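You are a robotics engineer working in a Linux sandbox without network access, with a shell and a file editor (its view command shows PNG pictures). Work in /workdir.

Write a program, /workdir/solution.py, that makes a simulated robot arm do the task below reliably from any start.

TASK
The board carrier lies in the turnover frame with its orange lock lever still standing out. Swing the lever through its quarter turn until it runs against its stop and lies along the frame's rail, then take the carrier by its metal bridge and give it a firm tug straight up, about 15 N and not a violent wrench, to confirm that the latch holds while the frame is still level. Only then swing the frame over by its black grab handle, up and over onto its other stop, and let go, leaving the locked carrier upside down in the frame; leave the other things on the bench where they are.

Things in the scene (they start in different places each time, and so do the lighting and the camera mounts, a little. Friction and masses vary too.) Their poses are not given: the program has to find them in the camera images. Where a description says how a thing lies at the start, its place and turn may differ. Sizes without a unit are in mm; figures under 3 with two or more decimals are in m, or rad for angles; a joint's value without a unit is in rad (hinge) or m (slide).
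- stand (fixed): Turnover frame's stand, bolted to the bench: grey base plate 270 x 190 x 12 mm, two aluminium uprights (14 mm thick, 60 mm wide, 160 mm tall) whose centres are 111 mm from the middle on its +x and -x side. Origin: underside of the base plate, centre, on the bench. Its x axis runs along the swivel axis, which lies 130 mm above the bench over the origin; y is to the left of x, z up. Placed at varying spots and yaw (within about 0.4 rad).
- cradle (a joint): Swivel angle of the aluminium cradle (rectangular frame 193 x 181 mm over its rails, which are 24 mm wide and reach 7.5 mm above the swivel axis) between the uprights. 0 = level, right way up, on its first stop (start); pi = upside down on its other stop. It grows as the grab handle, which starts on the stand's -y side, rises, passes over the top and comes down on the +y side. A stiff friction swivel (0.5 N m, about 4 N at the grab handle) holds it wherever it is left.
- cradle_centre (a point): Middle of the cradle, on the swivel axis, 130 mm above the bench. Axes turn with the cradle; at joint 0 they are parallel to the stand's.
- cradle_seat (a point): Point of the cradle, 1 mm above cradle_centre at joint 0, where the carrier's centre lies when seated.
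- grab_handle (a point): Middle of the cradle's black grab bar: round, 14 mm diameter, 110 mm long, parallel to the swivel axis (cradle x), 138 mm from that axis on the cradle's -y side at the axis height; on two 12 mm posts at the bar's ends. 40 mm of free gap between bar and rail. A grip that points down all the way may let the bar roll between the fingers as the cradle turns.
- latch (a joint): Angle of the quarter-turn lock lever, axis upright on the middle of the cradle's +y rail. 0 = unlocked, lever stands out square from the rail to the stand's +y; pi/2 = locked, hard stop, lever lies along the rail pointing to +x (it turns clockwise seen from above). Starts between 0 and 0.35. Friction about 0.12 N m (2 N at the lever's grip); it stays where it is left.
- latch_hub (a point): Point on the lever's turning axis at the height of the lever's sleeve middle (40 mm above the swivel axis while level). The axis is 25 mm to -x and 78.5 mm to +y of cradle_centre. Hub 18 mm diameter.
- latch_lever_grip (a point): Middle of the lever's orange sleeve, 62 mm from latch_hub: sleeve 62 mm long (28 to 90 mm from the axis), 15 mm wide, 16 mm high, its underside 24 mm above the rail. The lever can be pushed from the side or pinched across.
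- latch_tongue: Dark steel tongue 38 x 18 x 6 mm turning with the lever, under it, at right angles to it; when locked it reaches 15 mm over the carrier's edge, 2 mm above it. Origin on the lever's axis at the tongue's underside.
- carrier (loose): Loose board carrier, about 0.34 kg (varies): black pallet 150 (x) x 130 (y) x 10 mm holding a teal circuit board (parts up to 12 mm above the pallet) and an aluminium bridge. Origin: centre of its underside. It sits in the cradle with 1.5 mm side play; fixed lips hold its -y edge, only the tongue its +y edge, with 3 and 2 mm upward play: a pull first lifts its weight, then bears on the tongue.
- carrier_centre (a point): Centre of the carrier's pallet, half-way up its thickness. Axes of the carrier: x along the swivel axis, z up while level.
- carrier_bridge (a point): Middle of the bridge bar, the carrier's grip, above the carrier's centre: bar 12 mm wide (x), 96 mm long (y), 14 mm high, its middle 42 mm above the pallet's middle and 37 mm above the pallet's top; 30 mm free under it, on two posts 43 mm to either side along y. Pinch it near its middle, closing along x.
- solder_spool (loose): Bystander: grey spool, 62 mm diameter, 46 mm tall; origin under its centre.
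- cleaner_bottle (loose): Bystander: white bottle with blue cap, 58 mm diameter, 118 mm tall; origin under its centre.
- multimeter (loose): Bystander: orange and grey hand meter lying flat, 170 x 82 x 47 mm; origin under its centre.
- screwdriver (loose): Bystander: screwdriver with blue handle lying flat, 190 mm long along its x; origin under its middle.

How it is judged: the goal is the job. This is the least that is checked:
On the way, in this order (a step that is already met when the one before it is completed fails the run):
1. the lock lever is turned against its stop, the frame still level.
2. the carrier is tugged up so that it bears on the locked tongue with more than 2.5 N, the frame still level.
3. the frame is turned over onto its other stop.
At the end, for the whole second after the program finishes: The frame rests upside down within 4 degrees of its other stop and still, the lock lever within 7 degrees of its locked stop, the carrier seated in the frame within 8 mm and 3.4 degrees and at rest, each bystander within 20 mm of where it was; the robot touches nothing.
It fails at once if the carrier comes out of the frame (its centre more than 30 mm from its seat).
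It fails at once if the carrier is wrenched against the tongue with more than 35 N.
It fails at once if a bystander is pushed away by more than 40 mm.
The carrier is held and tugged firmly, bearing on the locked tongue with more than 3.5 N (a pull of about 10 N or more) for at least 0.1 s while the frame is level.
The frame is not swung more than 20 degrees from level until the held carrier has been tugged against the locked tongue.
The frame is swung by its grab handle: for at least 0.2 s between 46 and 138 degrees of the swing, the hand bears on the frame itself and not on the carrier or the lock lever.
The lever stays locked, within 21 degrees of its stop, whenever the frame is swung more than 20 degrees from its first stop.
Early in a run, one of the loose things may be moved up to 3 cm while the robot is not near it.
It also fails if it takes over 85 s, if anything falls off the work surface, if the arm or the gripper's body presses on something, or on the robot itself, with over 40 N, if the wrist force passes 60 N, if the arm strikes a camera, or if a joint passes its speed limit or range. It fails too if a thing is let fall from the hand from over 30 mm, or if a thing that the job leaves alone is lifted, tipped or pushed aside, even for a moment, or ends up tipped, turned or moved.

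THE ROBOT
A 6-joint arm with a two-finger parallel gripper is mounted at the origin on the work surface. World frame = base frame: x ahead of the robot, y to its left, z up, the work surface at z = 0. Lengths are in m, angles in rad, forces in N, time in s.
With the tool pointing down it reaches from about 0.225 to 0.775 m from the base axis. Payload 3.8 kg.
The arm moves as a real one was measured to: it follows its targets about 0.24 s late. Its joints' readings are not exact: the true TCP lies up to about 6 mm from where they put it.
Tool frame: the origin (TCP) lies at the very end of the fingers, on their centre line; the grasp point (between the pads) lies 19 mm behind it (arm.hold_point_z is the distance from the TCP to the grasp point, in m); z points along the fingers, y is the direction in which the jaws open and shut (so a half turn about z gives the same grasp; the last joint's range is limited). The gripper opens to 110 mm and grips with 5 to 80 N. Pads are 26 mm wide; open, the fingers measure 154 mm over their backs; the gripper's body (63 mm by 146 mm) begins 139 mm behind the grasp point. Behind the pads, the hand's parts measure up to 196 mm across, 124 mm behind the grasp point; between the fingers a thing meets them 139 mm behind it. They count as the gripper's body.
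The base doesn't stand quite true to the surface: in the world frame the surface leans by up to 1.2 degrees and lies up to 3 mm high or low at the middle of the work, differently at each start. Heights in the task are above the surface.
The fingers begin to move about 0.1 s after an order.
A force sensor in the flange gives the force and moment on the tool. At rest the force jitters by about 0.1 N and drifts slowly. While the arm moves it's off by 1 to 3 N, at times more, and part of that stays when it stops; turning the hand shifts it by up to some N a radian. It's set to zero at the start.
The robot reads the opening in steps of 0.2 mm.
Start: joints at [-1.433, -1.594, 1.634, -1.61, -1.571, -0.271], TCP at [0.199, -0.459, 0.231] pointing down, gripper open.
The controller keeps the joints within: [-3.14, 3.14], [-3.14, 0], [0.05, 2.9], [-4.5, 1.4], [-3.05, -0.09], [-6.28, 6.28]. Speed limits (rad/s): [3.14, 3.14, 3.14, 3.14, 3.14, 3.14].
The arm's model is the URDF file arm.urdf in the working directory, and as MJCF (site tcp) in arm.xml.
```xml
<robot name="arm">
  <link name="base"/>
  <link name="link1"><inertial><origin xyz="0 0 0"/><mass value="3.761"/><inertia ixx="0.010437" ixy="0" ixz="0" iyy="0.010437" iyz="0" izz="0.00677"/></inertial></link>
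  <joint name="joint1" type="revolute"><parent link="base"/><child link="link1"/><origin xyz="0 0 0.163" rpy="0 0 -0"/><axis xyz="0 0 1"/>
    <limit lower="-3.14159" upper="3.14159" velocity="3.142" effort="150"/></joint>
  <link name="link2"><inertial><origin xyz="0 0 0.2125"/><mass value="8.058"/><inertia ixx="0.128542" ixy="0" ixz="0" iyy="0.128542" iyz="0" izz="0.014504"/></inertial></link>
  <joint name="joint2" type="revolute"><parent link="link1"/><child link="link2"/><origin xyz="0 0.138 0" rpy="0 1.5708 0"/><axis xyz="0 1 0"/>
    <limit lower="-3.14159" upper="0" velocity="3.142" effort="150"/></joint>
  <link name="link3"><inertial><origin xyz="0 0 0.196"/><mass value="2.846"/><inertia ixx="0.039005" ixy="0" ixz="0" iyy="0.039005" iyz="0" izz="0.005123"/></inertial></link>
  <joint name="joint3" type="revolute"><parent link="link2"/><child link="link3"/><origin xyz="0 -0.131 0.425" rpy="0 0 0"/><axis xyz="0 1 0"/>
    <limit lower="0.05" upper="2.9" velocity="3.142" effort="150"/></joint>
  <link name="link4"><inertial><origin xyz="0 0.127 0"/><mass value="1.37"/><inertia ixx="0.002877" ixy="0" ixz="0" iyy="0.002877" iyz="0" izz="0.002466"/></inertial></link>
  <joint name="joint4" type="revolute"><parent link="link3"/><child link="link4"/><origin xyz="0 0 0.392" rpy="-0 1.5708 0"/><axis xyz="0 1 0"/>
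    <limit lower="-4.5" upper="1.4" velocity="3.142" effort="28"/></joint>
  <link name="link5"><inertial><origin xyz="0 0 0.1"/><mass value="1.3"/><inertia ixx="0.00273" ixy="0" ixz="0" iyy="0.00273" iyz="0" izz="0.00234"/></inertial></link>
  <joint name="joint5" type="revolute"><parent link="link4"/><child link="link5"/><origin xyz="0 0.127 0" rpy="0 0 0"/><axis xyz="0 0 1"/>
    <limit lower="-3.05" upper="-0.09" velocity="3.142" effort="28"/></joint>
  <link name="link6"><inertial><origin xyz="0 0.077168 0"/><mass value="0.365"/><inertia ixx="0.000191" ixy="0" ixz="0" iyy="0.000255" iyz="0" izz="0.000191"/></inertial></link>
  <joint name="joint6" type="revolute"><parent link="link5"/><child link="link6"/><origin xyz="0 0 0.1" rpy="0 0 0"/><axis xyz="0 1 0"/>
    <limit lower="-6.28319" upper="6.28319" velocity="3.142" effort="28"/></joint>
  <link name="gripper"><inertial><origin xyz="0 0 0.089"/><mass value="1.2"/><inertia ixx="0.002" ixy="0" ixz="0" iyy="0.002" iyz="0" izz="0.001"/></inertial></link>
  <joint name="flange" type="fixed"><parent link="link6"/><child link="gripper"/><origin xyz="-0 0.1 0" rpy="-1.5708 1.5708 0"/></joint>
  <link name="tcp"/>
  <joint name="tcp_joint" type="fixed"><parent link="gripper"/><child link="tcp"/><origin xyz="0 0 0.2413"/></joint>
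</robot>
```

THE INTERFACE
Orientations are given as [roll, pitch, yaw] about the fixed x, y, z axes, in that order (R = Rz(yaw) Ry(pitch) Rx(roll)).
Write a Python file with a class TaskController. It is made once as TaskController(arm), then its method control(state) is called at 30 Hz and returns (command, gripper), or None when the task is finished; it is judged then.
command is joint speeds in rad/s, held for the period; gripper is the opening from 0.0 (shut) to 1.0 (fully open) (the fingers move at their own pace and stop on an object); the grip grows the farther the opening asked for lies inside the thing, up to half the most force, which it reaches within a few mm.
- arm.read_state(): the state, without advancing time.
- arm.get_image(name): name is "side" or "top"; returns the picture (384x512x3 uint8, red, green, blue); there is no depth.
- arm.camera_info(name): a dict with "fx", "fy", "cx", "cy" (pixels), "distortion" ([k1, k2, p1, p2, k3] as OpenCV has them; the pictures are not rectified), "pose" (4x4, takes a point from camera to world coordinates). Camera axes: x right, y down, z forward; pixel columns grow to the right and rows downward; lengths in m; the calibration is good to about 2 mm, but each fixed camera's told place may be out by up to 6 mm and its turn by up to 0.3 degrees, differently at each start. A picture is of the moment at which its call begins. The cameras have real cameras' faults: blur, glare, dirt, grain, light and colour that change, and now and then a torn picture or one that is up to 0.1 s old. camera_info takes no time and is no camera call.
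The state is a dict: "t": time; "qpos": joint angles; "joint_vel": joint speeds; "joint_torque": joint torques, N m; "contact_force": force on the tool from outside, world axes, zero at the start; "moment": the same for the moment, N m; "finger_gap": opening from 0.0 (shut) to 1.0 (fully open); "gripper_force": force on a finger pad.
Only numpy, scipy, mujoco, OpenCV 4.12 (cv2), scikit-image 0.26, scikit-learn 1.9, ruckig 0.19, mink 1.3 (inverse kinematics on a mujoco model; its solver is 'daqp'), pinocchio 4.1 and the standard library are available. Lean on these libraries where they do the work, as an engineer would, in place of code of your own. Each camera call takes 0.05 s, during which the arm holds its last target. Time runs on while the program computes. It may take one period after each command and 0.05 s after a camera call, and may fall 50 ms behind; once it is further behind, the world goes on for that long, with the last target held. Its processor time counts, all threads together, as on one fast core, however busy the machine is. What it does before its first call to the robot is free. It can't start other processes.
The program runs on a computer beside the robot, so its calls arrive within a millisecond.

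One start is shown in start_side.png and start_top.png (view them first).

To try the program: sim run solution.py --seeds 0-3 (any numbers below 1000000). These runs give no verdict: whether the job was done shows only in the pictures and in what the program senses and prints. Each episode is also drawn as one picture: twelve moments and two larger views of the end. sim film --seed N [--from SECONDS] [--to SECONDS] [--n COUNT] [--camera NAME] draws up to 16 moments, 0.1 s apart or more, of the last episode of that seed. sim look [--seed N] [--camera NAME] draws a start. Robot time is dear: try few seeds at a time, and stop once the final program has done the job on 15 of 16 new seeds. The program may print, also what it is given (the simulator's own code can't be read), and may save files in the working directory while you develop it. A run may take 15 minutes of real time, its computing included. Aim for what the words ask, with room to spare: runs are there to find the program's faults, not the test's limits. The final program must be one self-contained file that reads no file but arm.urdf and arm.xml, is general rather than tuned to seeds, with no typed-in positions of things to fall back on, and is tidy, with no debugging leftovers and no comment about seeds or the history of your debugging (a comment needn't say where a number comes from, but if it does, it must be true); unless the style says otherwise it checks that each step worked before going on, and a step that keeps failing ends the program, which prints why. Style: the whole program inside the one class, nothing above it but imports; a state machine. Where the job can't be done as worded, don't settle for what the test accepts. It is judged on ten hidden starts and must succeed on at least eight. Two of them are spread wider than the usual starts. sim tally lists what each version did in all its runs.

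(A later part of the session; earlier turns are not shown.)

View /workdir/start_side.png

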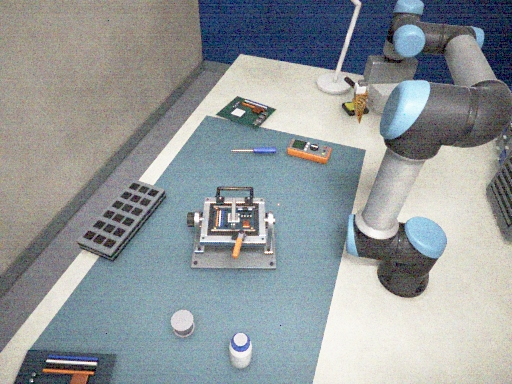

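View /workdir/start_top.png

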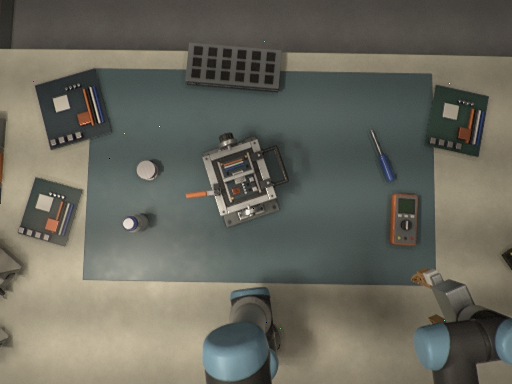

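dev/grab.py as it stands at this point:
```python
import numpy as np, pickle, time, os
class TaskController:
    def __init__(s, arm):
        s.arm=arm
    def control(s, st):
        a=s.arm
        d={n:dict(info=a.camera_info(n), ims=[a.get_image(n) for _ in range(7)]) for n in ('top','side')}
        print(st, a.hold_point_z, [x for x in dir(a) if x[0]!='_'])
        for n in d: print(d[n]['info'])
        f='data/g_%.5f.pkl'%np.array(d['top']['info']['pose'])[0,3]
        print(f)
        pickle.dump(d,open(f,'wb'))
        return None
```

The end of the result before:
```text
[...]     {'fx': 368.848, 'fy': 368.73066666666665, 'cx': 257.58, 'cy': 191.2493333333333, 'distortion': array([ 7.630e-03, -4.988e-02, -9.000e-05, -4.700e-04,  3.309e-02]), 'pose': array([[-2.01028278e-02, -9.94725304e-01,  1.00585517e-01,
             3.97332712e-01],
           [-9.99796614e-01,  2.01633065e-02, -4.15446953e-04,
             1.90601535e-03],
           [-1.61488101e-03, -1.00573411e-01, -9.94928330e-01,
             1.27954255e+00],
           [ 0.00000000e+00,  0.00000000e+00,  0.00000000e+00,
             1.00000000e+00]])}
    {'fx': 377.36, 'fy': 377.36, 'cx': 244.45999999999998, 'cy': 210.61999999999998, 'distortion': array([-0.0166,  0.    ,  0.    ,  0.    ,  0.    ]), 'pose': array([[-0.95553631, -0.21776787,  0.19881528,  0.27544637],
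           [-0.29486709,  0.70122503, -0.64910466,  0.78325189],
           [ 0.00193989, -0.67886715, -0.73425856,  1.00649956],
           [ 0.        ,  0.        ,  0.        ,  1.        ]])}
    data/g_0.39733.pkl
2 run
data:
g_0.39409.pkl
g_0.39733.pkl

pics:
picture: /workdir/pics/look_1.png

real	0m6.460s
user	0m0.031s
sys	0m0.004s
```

```bash
cd /workdir; sed -i '/print(st/d;/for n in d: print/d' dev/grab.py; sim run dev/grab.py --seeds 2-15 | grep -E "data/|^seed" | paste - - | awk '{gsub(":","",$2); print "mv "$NF" data/s"$2".pkl"}' | sh; mv data/g_0.39409.pkl data/s0.pkl; mv data/g_0.39733.pkl data/s1.pkl; ls data
cat > dev/view.py <<'E'
import pickle,numpy as np,cv2
for n in ('top','side'):
    L=[pickle.load(open(f'data/s{i}.pkl','rb'))[n]['ims'][0] for i in range(16)]
    cv2.imwrite(f'pics/all_{n}.png',np.vstack([np.hstack(L[i:i+4]) for i in range(0,16,4)])[...,::-1])
E
python3 dev/view.py
```

View /workdir/pics/all_top.png

View /workdir/pics/all_side.png

```text
s0.pkl
s1.pkl
s10.pkl
s11.pkl
s12.pkl
s13.pkl
s14.pkl
s15.pkl
s2.pkl
s3.pkl
s4.pkl
s5.pkl
s6.pkl
s7.pkl
s8.pkl
s9.pkl
```

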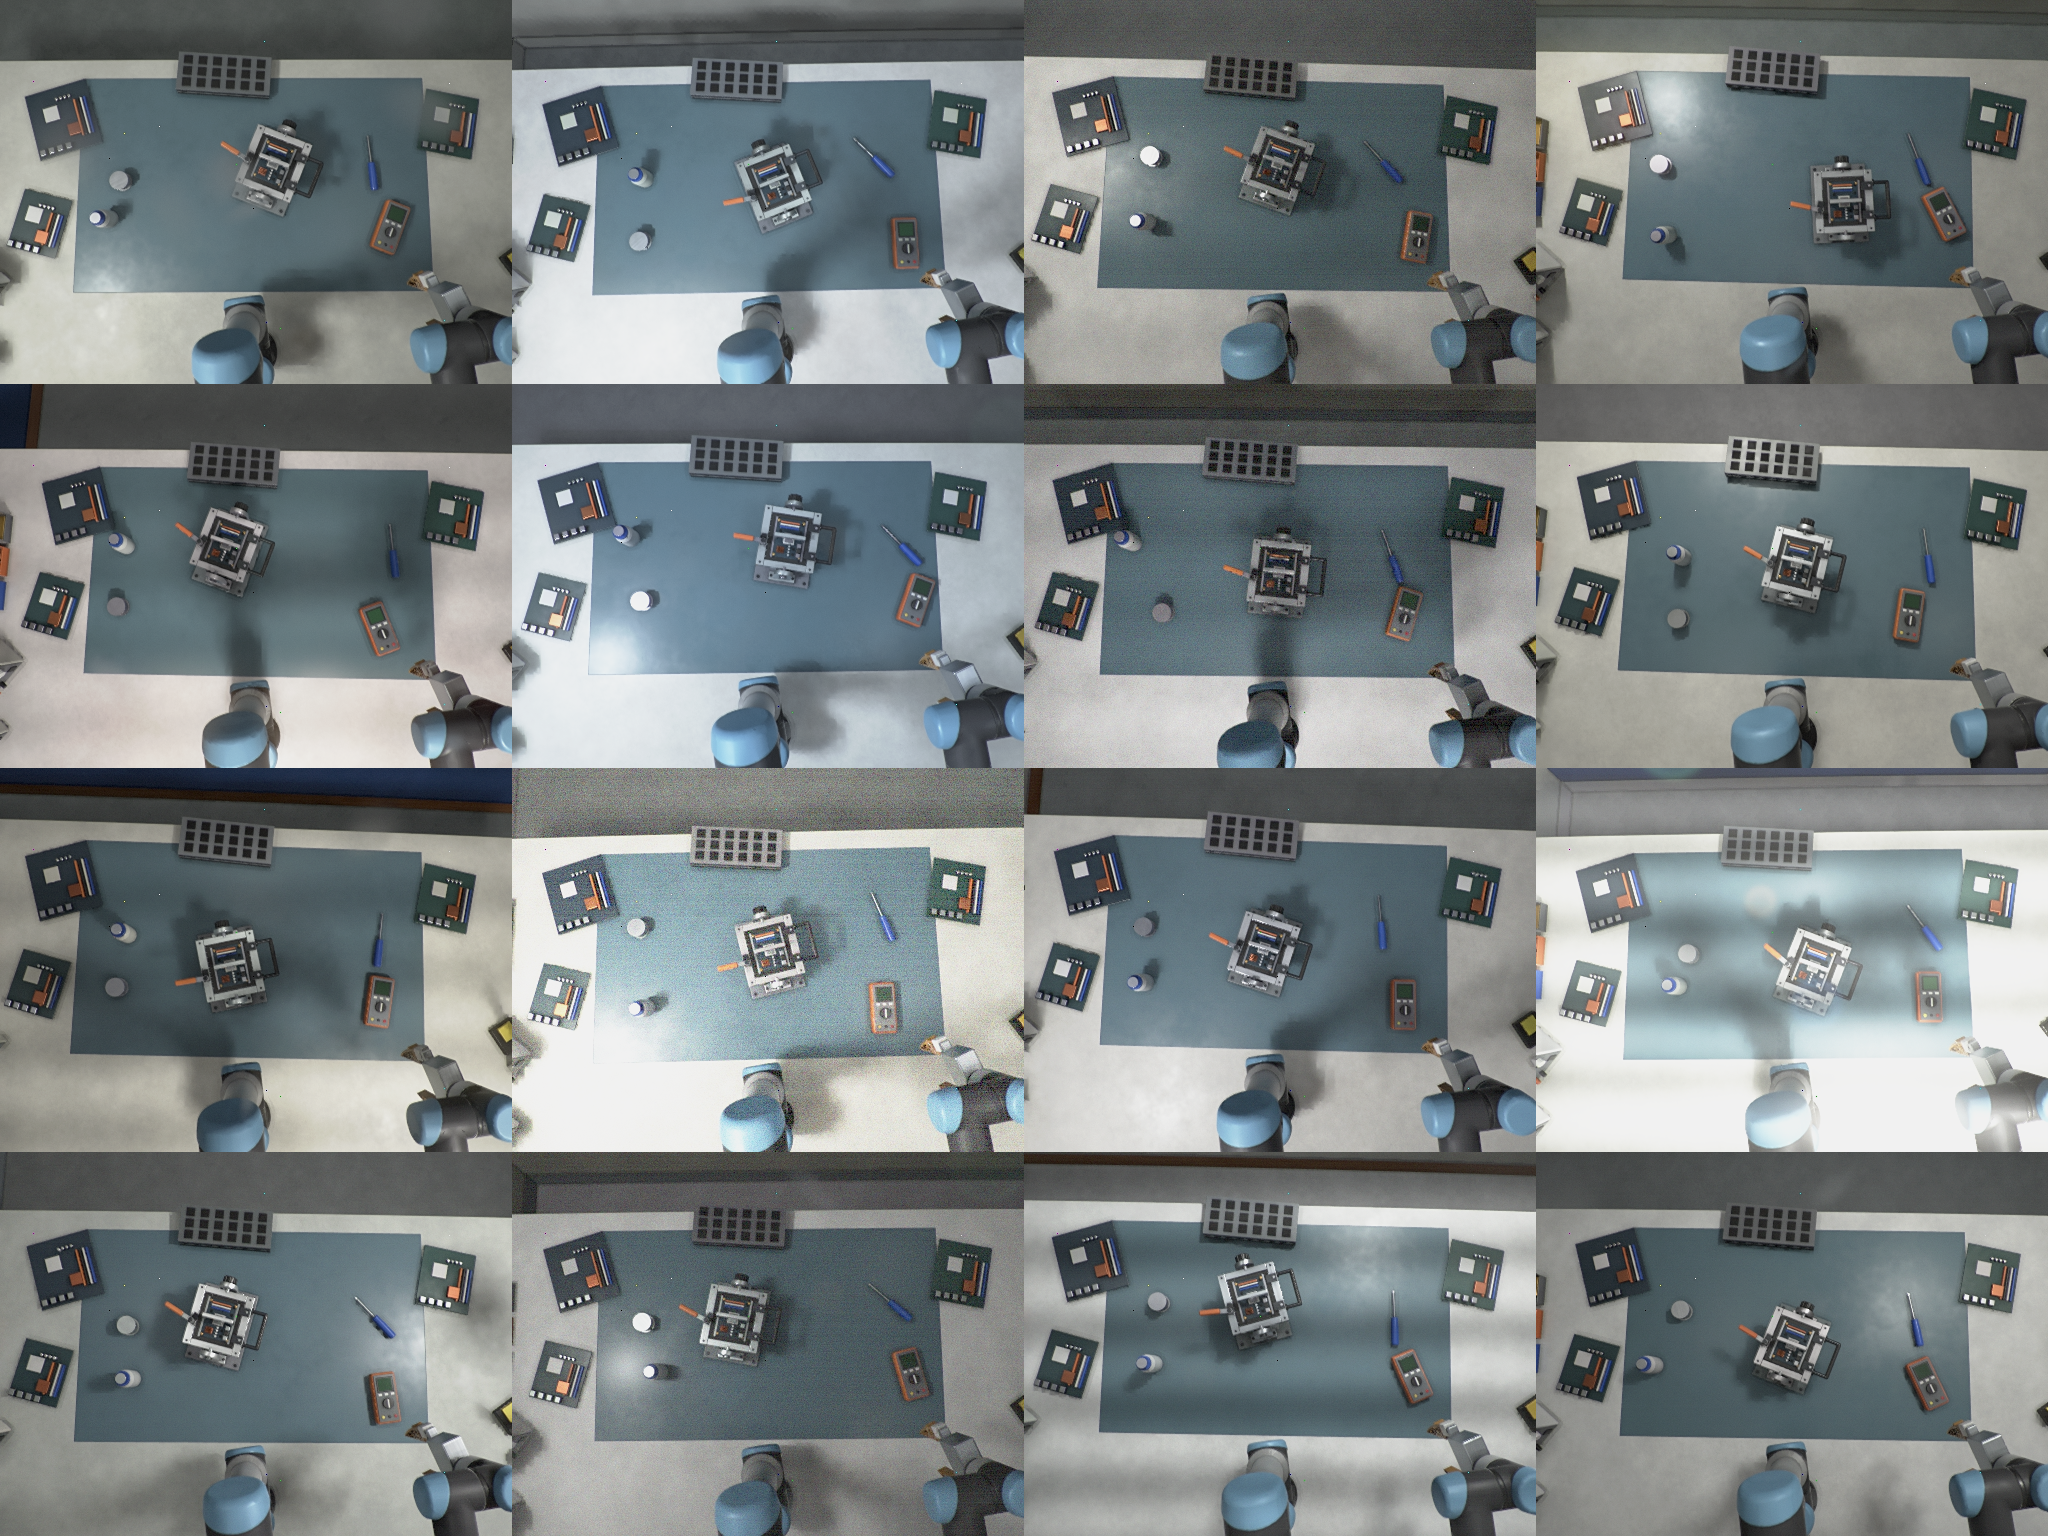

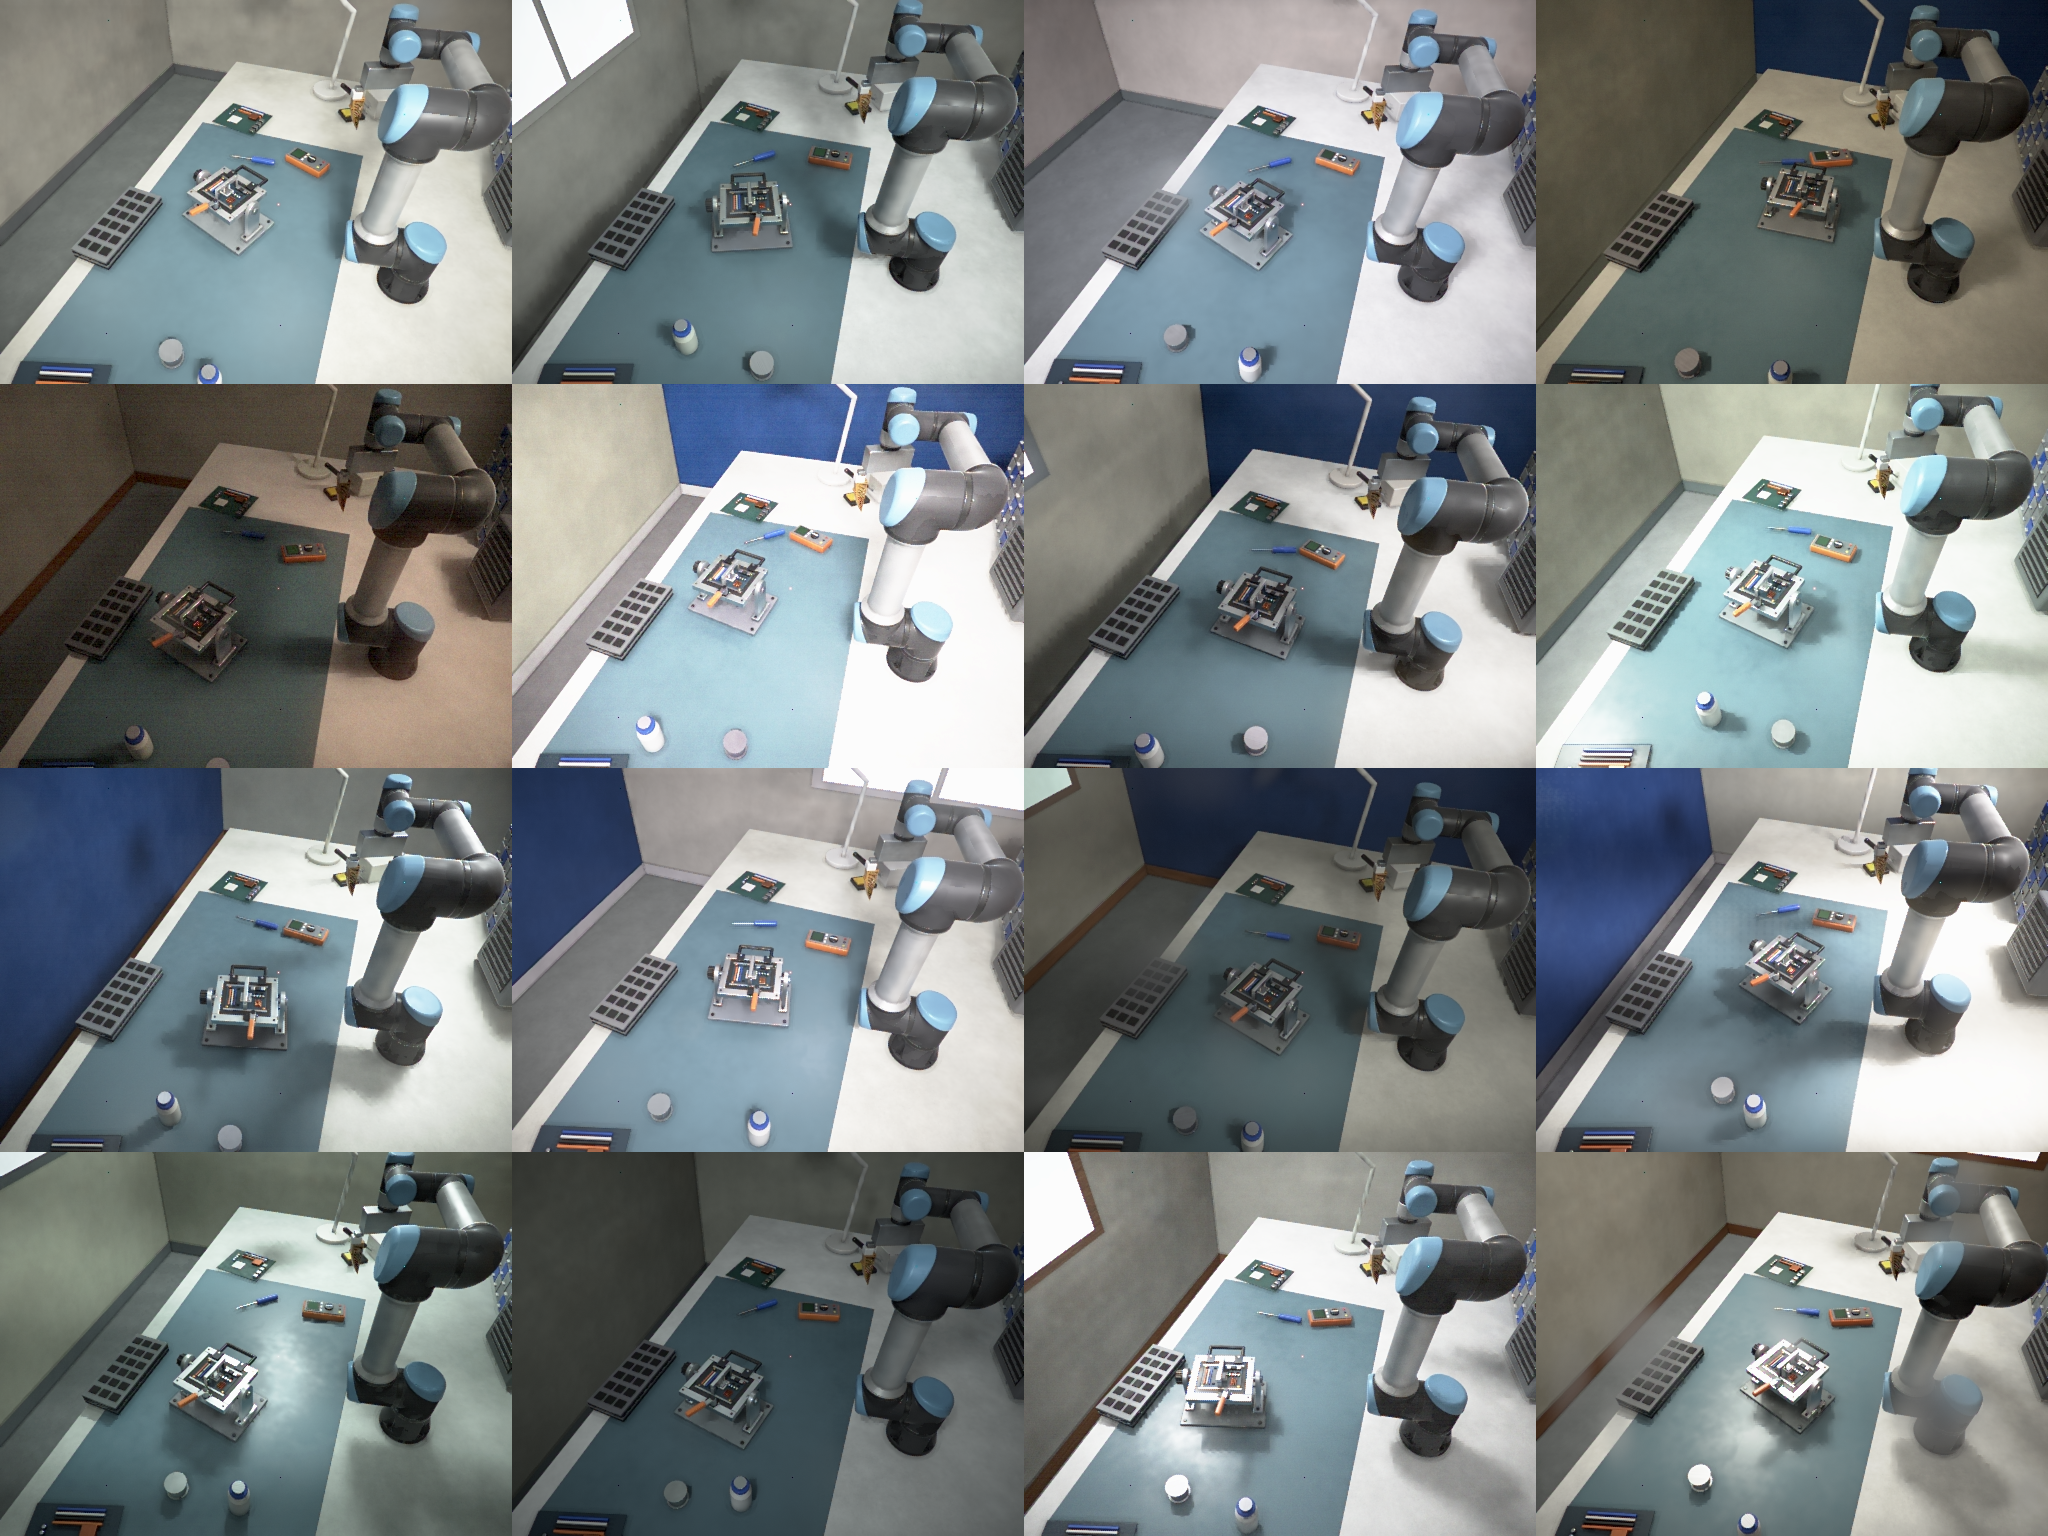

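```bash
cd /workdir; cat > dev/view2.py <<'E'
import pickle,numpy as np,cv2
def crop(s,n,c,r=60,k=6):
    im=np.median(pickle.load(open(f'data/s{s}.pkl','rb'))[n]['ims'],0).astype(np.uint8)
    return cv2.resize(im[c[1]-r:c[1]+r,c[0]-r:c[0]+r],None,fx=k,fy=k,interpolation=cv2.INTER_CUBIC)
a=np.hstack([crop(5,'top',(275,157)),crop(1,'top',(262,185)),crop(1,'top',(440,310))])
b=np.hstack([crop(0,'side',(230,205)),crop(8,'side',(245,240)),crop(1,'side',(370,90))])
cv2.imwrite('pics/z.png',np.vstack([a,b])[...,::-1])
E
python3 dev/view2.py
```

View /workdir/pics/z.png

View /workdir/pics/look_1.png

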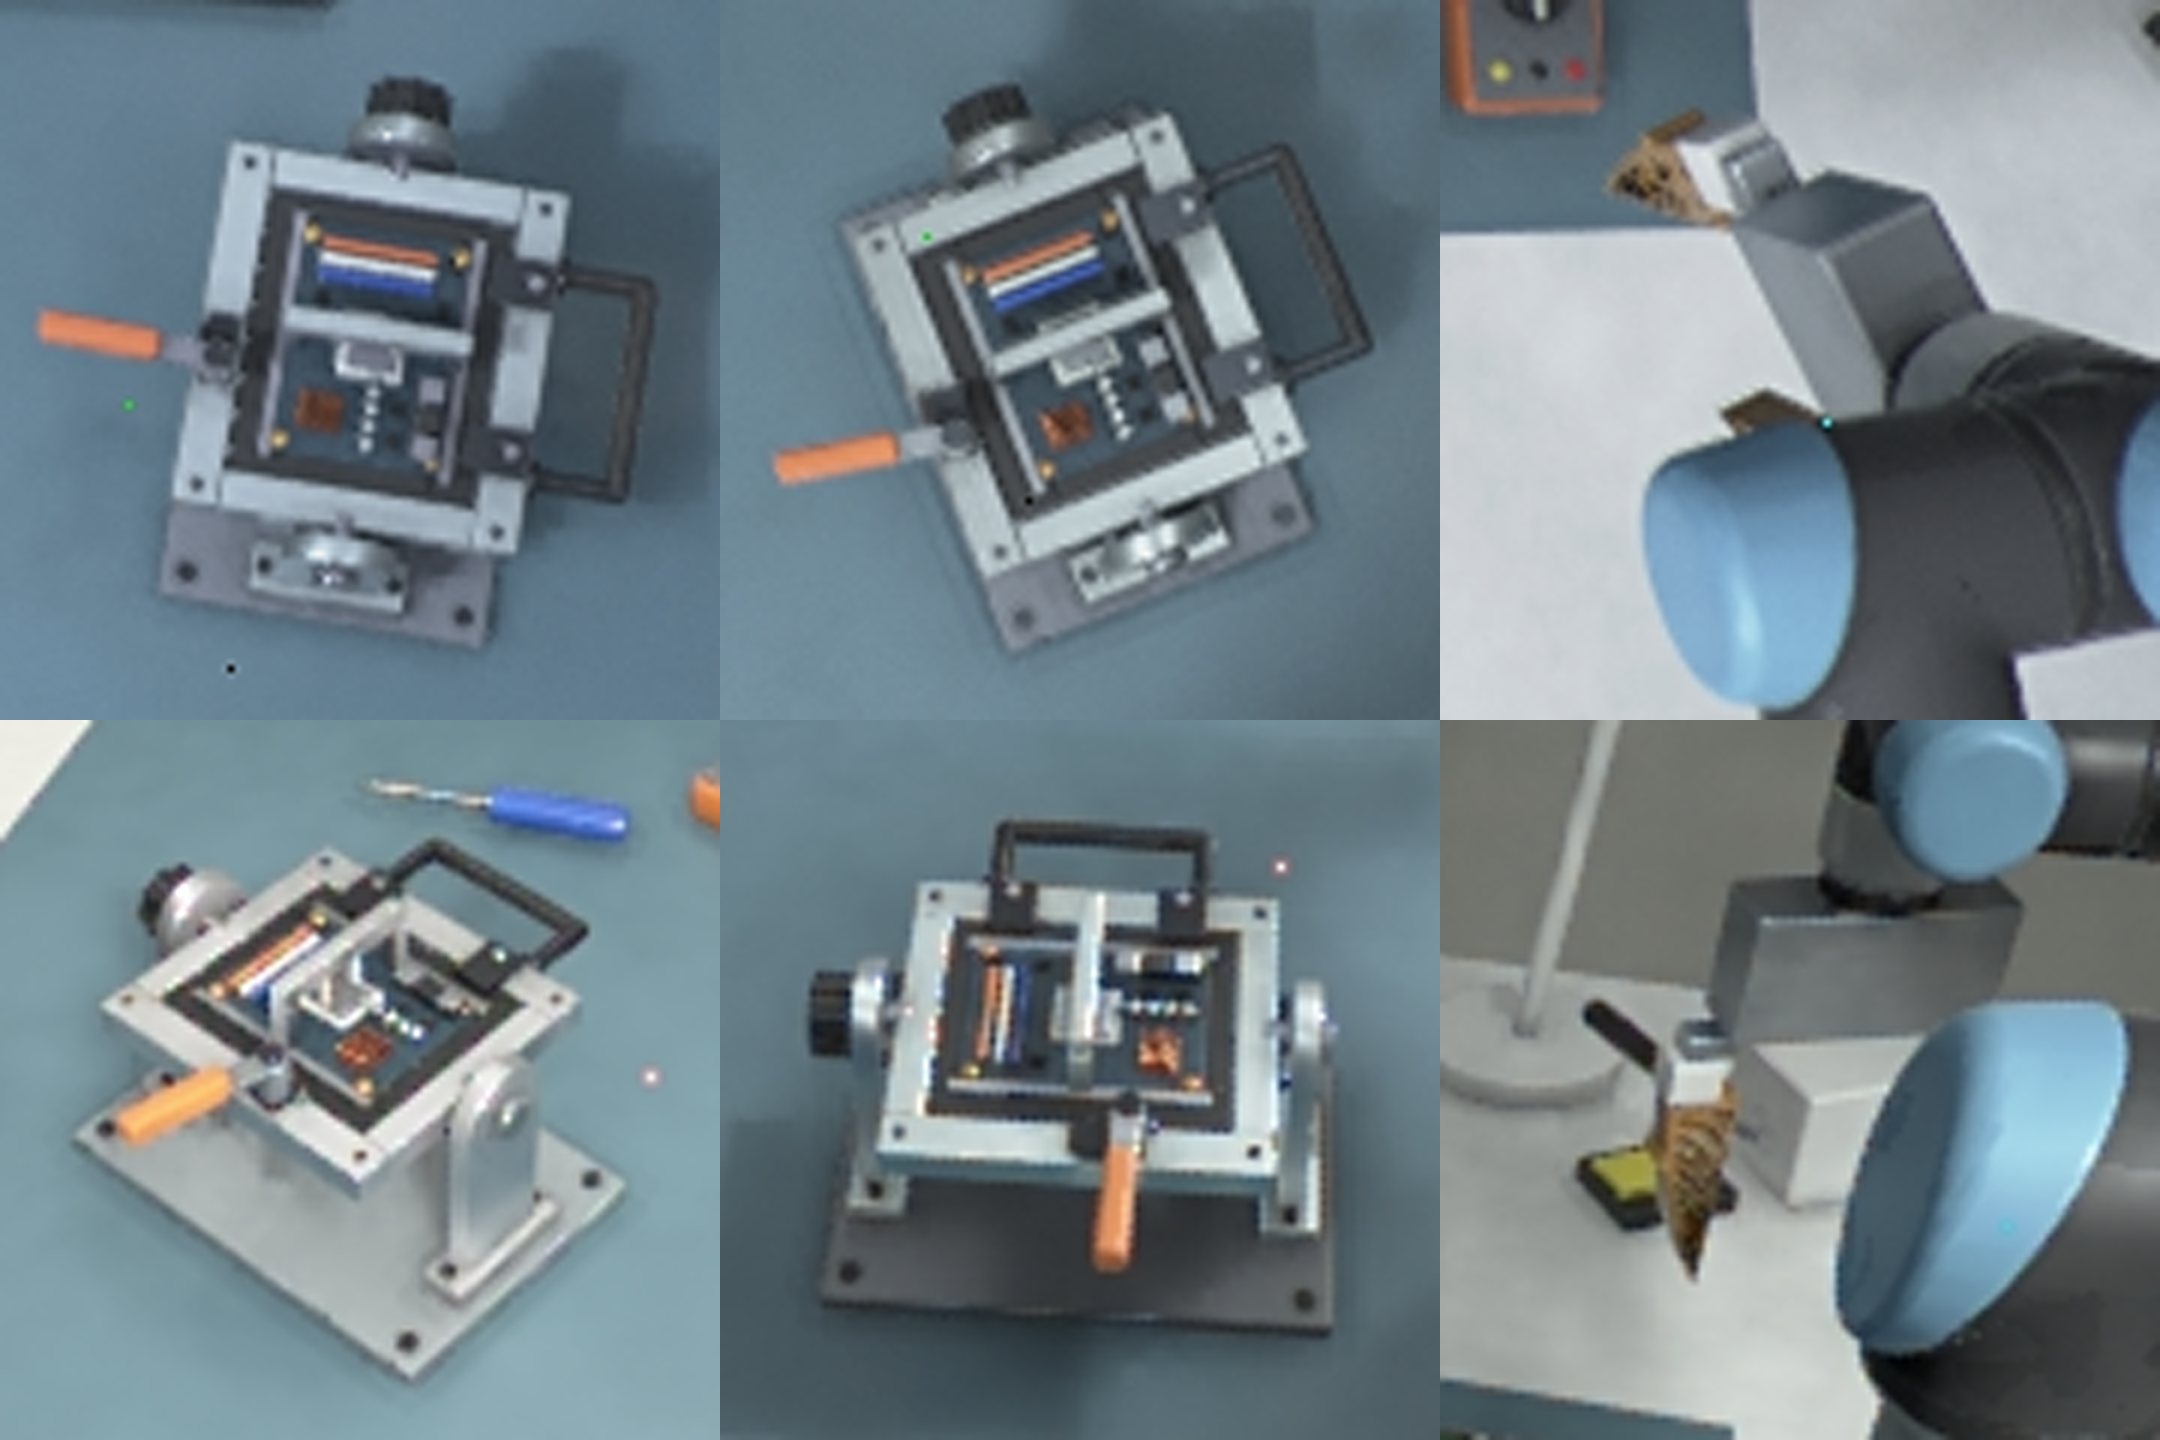

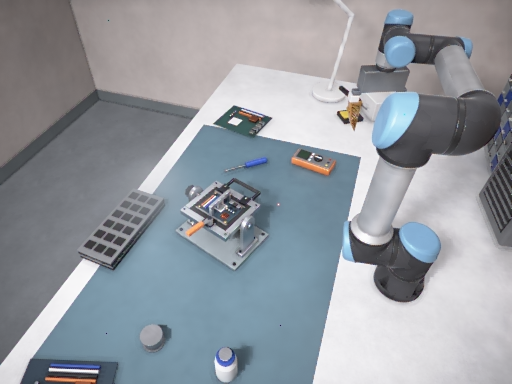

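```bash
cd /workdir; cat > dev/vis.py <<'E'
import cv2, numpy as np
from scipy.optimize import minimize
from scipy.ndimage import map_coordinates
from scipy.spatial.transform import Rotation
class V:
    AXIS_HEIGHT=.130; RAIL_TOP=.0075; RAIL_OUTER=(.0965,.0905); RAIL_INNER=(.0765,.0665)
    HANDLE_RADIUS=.138; HUB=np.array([-.025,.0785,.040])
    def _photo(self,name):
        return np.median([self.arm.get_image(name) for _ in range(5)],axis=0).astype(np.float32)
    def _project(self,name,points):
        info=self.arm.camera_info(name); pose=np.asarray(info['pose'])
        c=(points-pose[:3,3])@pose[:3,:3]
        x,y=c[...,0]/c[...,2],c[...,1]/c[...,2]
        k1,k2,p1,p2,k3=info['distortion']; r2=x*x+y*y
        g=1+r2*(k1+r2*(k2+r2*k3))
        return info['fy']*(y*g+p1*(r2+2*y*y)+2*p2*x*y)+info['cy'], info['fx']*(x*g+p2*(r2+2*x*x)+2*p1*x*y)+info['cx']
    def _sample(self,name,im,pts):
        return map_coordinates(im,self._project(name,pts),order=1,mode='nearest')
    def _place(self,fit,pts):
        return np.asarray(pts)@Rotation.from_euler('z',fit[2]).as_matrix().T+[fit[0],fit[1],self.AXIS_HEIGHT]
    def _search(self,name,grey):
        cell=.004
        xs,ys=np.arange(.1,.95,cell),np.arange(-.55,.55,cell)
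        grid=np.stack(np.meshgrid(xs,ys,[self.AXIS_HEIGHT+self.RAIL_TOP],indexing='ij'),-1)[:,:,0]
        plan=self._sample(name,grey,grid)
        half=30
        u,v=np.mgrid[-half:half+1,-half:half+1]*cell
        best=(-1,None)
        for yaw in np.arange(-.76,.77,.04):
            x=np.abs(u*np.cos(yaw)+v*np.sin(yaw)); y=np.abs(v*np.cos(yaw)-u*np.sin(yaw))
            out=np.maximum(x-self.RAIL_OUTER[0],y-self.RAIL_OUTER[1]); inn=np.maximum(x-self.RAIL_INNER[0],y-self.RAIL_INNER[1])
            rail=(out<0)&(inn>0); rim=(inn<0)&(inn>-.010); around=(out>0)&(out<.010)
            t=(rail/rail.sum()-.6*rim/rim.sum()-.4*around/around.sum()).astype(np.float32)
            r=cv2.matchTemplate(plan,t,cv2.TM_CCORR)
            _,s,_,(j,i)=cv2.minMaxLoc(r)
            if s>best[0]: best=(s,np.array([xs[i+half],ys[j+half],yaw])); r[max(0,i-12):i+12,max(0,j-12):j+12]=0; self.second=r.max()
        return best
    def _refine(self,name,grey,guess):
        bright,dark=[],[]
        for (hx,hy),w in ((self.RAIL_OUTER,-.002),(self.RAIL_INNER,.002)):
            for s in np.linspace(-.9,.9,30):
                for side in (-1,1):
                    for L,d in ((bright,w),(dark,-w)):
                        L+= [(side*(hx+d),s*hy,self.RAIL_TOP),(s*hx,side*(hy+d),self.RAIL_TOP)]
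        pts=np.array([bright,dark])
        def cost(f):
            b,d=self._sample(name,grey,self._place(f,pts))
            return -np.tanh(2*(b-d)).mean()
        r=minimize(cost,guess,method='Nelder-Mead',options=dict(initial_simplex=guess+np.vstack([np.zeros(3),np.diag([.002,.002,.02])]),xatol=1e-4,fatol=1e-4))
        return -r.fun,r.x
    def _lever(self,name,im,fit):
        orange=(im[...,0]-im[...,2])/(im.sum(-1)+30)
        A=np.arange(-.3,1.9,.01)
        a,r,w=np.meshgrid(A,np.linspace(.035,.085,14),[-.005,0,.005],indexing='ij')
        pts=self.HUB+np.stack([r*np.sin(a)+w*np.cos(a),r*np.cos(a)-w*np.sin(a),0*a+.003],-1)
        s=self._sample(name,orange,self._place(fit,pts)).mean((1,2))
        s-=np.median(s); w=np.clip(s-.6*s.max(),0,None)
        return s.max(),(w@A)/w.sum()
if __name__=='__main__':
    import pickle,time
    class A:
        def camera_info(s,n): return s.d[n]['info']
        def get_image(s,n): s.k+=1; return s.d[n]['ims'][s.k%7]
    v=V(); v.arm=A(); v.arm.k=0; T=[]
    np.set_printoptions(precision=4,suppress=True)
    for i in range(16):
        v.arm.d=pickle.load(open(f'data/s{i}.pkl','rb')); F=[]
        for n in('top','side'):
            t=time.process_time()
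            im=v._photo(n); g=cv2.GaussianBlur(np.log(im.min(-1)+10),(0,0),.6)
            s,f=v._search(n,g); s2,f2=v._refine(n,g,f); F.append(f2)
            print(i,n,'%.2f %.2f %.2f'%(s,v.second,s2),f2,f2-f,np.array(v._lever(n,im,f2)),'%.2f'%(time.process_time()-t))
            G=np.stack(np.meshgrid(np.arange(.125,-.125,-.001),np.arange(.125,-.125,-.001),[.0075],indexing='ij'),-1)[:,:,0]
            T.append(np.stack([v._sample(n,im[...,c],v._place(f2,G)) for c in range(3)],-1))
        print('     diff',F[1]-F[0])
    M=np.hstack([np.mean(T[0::2],0),np.mean(T[1::2],0)])
    M=cv2.resize(M,None,fx=4,fy=4)
    for o in (500,1500):
        for h in (v.RAIL_OUTER,v.RAIL_INNER): cv2.rectangle(M,(int(o-h[1]*4000),int(500-h[0]*4000)),(int(o+h[1]*4000),int(500+h[0]*4000)),(255,0,0))
    cv2.imwrite('pics/z.png',np.vstack([np.hstack(T[i:i+8]) for i in range(0,32,8)]+[M])[...,::-1].astype(np.uint8))
E
python3 dev/vis.py
```

View /workdir/pics/z.png

```text
0 top 0.60 0.29 0.63 [ 0.6037 -0.0643 -0.3909] [-0.0003 -0.0023  0.0091] [0.2515 0.1896] 0.09
0 side 0.44 0.18 0.44 [ 0.5949 -0.0597 -0.3857] [-0.0011  0.0023  0.0143] [0.2201 0.1868] 0.08
     diff [-0.0088  0.0045  0.0052]
1 top 0.56 0.22 0.63 [ 0.5422 -0.0102  0.3589] [-0.0018 -0.0002 -0.0011] [0.273  0.2094] 0.07
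1 side 0.41 0.15 0.48 [ 0.5442 -0.0169  0.3618] [0.0002 0.0011 0.0018] [0.2575 0.2268] 0.08
     diff [ 0.002  -0.0067  0.0029]
2 top 0.56 0.23 0.60 [ 0.6066  0.0012 -0.3344] [-0.0014 -0.0008 -0.0144] [0.2976 0.0726] 0.09
2 side 0.40 0.20 0.43 [ 0.6073  0.0086 -0.3339] [-0.0007 -0.0014 -0.0139] [0.2471 0.0728] 0.08
     diff [0.0008 0.0073 0.0005]
3 top 0.54 0.22 0.59 [ 0.4664 -0.1445  0.0654] [-0.0016 -0.0025 -0.0146] [0.2698 0.2497] 0.08
3 side 0.46 0.20 0.51 [ 0.4658 -0.1388  0.0588] [ 0.0018 -0.0008  0.0188] [0.2649 0.2173] 0.08
     diff [-0.0006  0.0057 -0.0065]
4 top 0.64 0.27 0.66 [ 0.6157  0.1064 -0.3403] [-0.0003  0.0004 -0.0203] [0.3028 0.3058] 0.06
4 side 0.49 0.25 0.49 [ 0.6173  0.1117 -0.3298] [ 0.0013 -0.0023 -0.0098] [0.2318 0.2973] 0.07
     diff [0.0015 0.0053 0.0105]
5 top 0.51 0.23 0.60 [ 0.6182 -0.0724 -0.1781] [-0.0018 -0.0024  0.0219] [0.2924 0.0175] 0.06
5 side 0.33 0.14 0.34 [ 0.6193 -0.0686 -0.183 ] [-0.0007  0.0014  0.017 ] [ 0.1549 -0.01  ] 0.07
     diff [ 0.0011  0.0038 -0.005 ]
6 top 0.61 0.25 0.62 [ 0.5291 -0.0069 -0.0968] [ 0.0011 -0.0009  0.0232] [0.2966 0.2456] 0.07
6 side 0.56 0.22 0.54 [ 0.5334 -0.0045 -0.0973] [ 0.0014  0.0015 -0.0173] [0.2552 0.2333] 0.06
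     diff [ 0.0043  0.0023 -0.0005]
7 top 0.63 0.26 0.67 [ 0.5497 -0.0007 -0.2209] [ 0.0017  0.0013 -0.0209] [0.2727 0.264 ] 0.07
7 side 0.39 0.18 0.42 [ 0.5536  0.0031 -0.2266] [0.0016 0.0011 0.0134] [0.1979 0.2367] 0.07
     diff [ 0.0039  0.0038 -0.0058]
8 top 0.68 0.30 0.69 [0.4921 0.0662 0.2266] [ 0.0001  0.0002 -0.0134] [0.3067 0.0421] 0.07
8 side 0.55 0.21 0.59 [0.4884 0.062  0.2354] [ 0.0004 -0.     -0.0046] [0.2423 0.0707] 0.07
     diff [-0.0037 -0.0042  0.0088]
9 top 0.52 0.19 0.58 [ 0.5542 -0.0048  0.2164] [-0.0018  0.0012  0.0164] [0.2268 0.0101] 0.07
9 side 0.39 0.15 0.46 [0.5463 0.0091 0.2344] [-0.0017 -0.0009 -0.0056] [0.2046 0.0504] 0.07
     diff [-0.0079  0.0138  0.018 ]
10 top 0.57 0.27 0.63 [ 0.5271  0.04   -0.283 ] [-0.0009 -0.002  -0.003 ] [0.2922 0.164 ] 0.08
10 side 0.44 0.20 0.49 [ 0.526   0.0492 -0.2691] [ 0.002  -0.0008  0.0109] [0.2252 0.1758] 0.07
     diff [-0.0012  0.0092  0.0138]
11 top 0.37 0.16 0.48 [ 0.4873 -0.0533 -0.3754] [-0.0007  0.0007 -0.0154] [0.1534 0.3208] 0.07
11 side 0.40 0.19 0.46 [ 0.4986 -0.0515 -0.3759] [-0.0014 -0.0015 -0.0159] [0.2437 0.3012] 0.06
     diff [ 0.0114  0.0018 -0.0006]
12 top 0.66 0.28 0.67 [ 0.5843  0.1137 -0.2607] [ 0.0003 -0.0003 -0.0207] [0.2848 0.2989] 0.08
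12 side 0.61 0.30 0.60 [ 0.5865  0.1142 -0.251 ] [-0.0015  0.0002 -0.011 ] [0.2659 0.2577] 0.06
     diff [0.0022 0.0005 0.0097]
13 top 0.62 0.22 0.66 [ 0.5944  0.1127 -0.194 ] [-0.0016 -0.0013  0.006 ] [0.249  0.3213] 0.07
13 side 0.62 0.31 0.62 [ 0.5866  0.1104 -0.1845] [-0.0014  0.0004  0.0155] [0.3057 0.3214] 0.07
     diff [-0.0078 -0.0023  0.0095]
14 top 0.59 0.26 0.65 [0.6317 0.0856 0.2899] [-0.0003 -0.0004  0.0099] [0.2836 0.1526] 0.06
14 side 0.40 0.20 0.48 [0.6373 0.0815 0.2947] [ 0.0013 -0.0005  0.0147] [0.1518 0.0939] 0.07
     diff [ 0.0056 -0.0041  0.0049]
15 top 0.64 0.28 0.69 [ 0.4974  0.0172 -0.3624] [ 0.0014 -0.0008 -0.0024] [0.279  0.1702] 0.08
15 side 0.42 0.23 0.49 [ 0.4934  0.0215 -0.3689] [ 0.0014 -0.0005 -0.0089] [0.2065 0.0842] 0.07
     diff [-0.004   0.0044 -0.0065]
```

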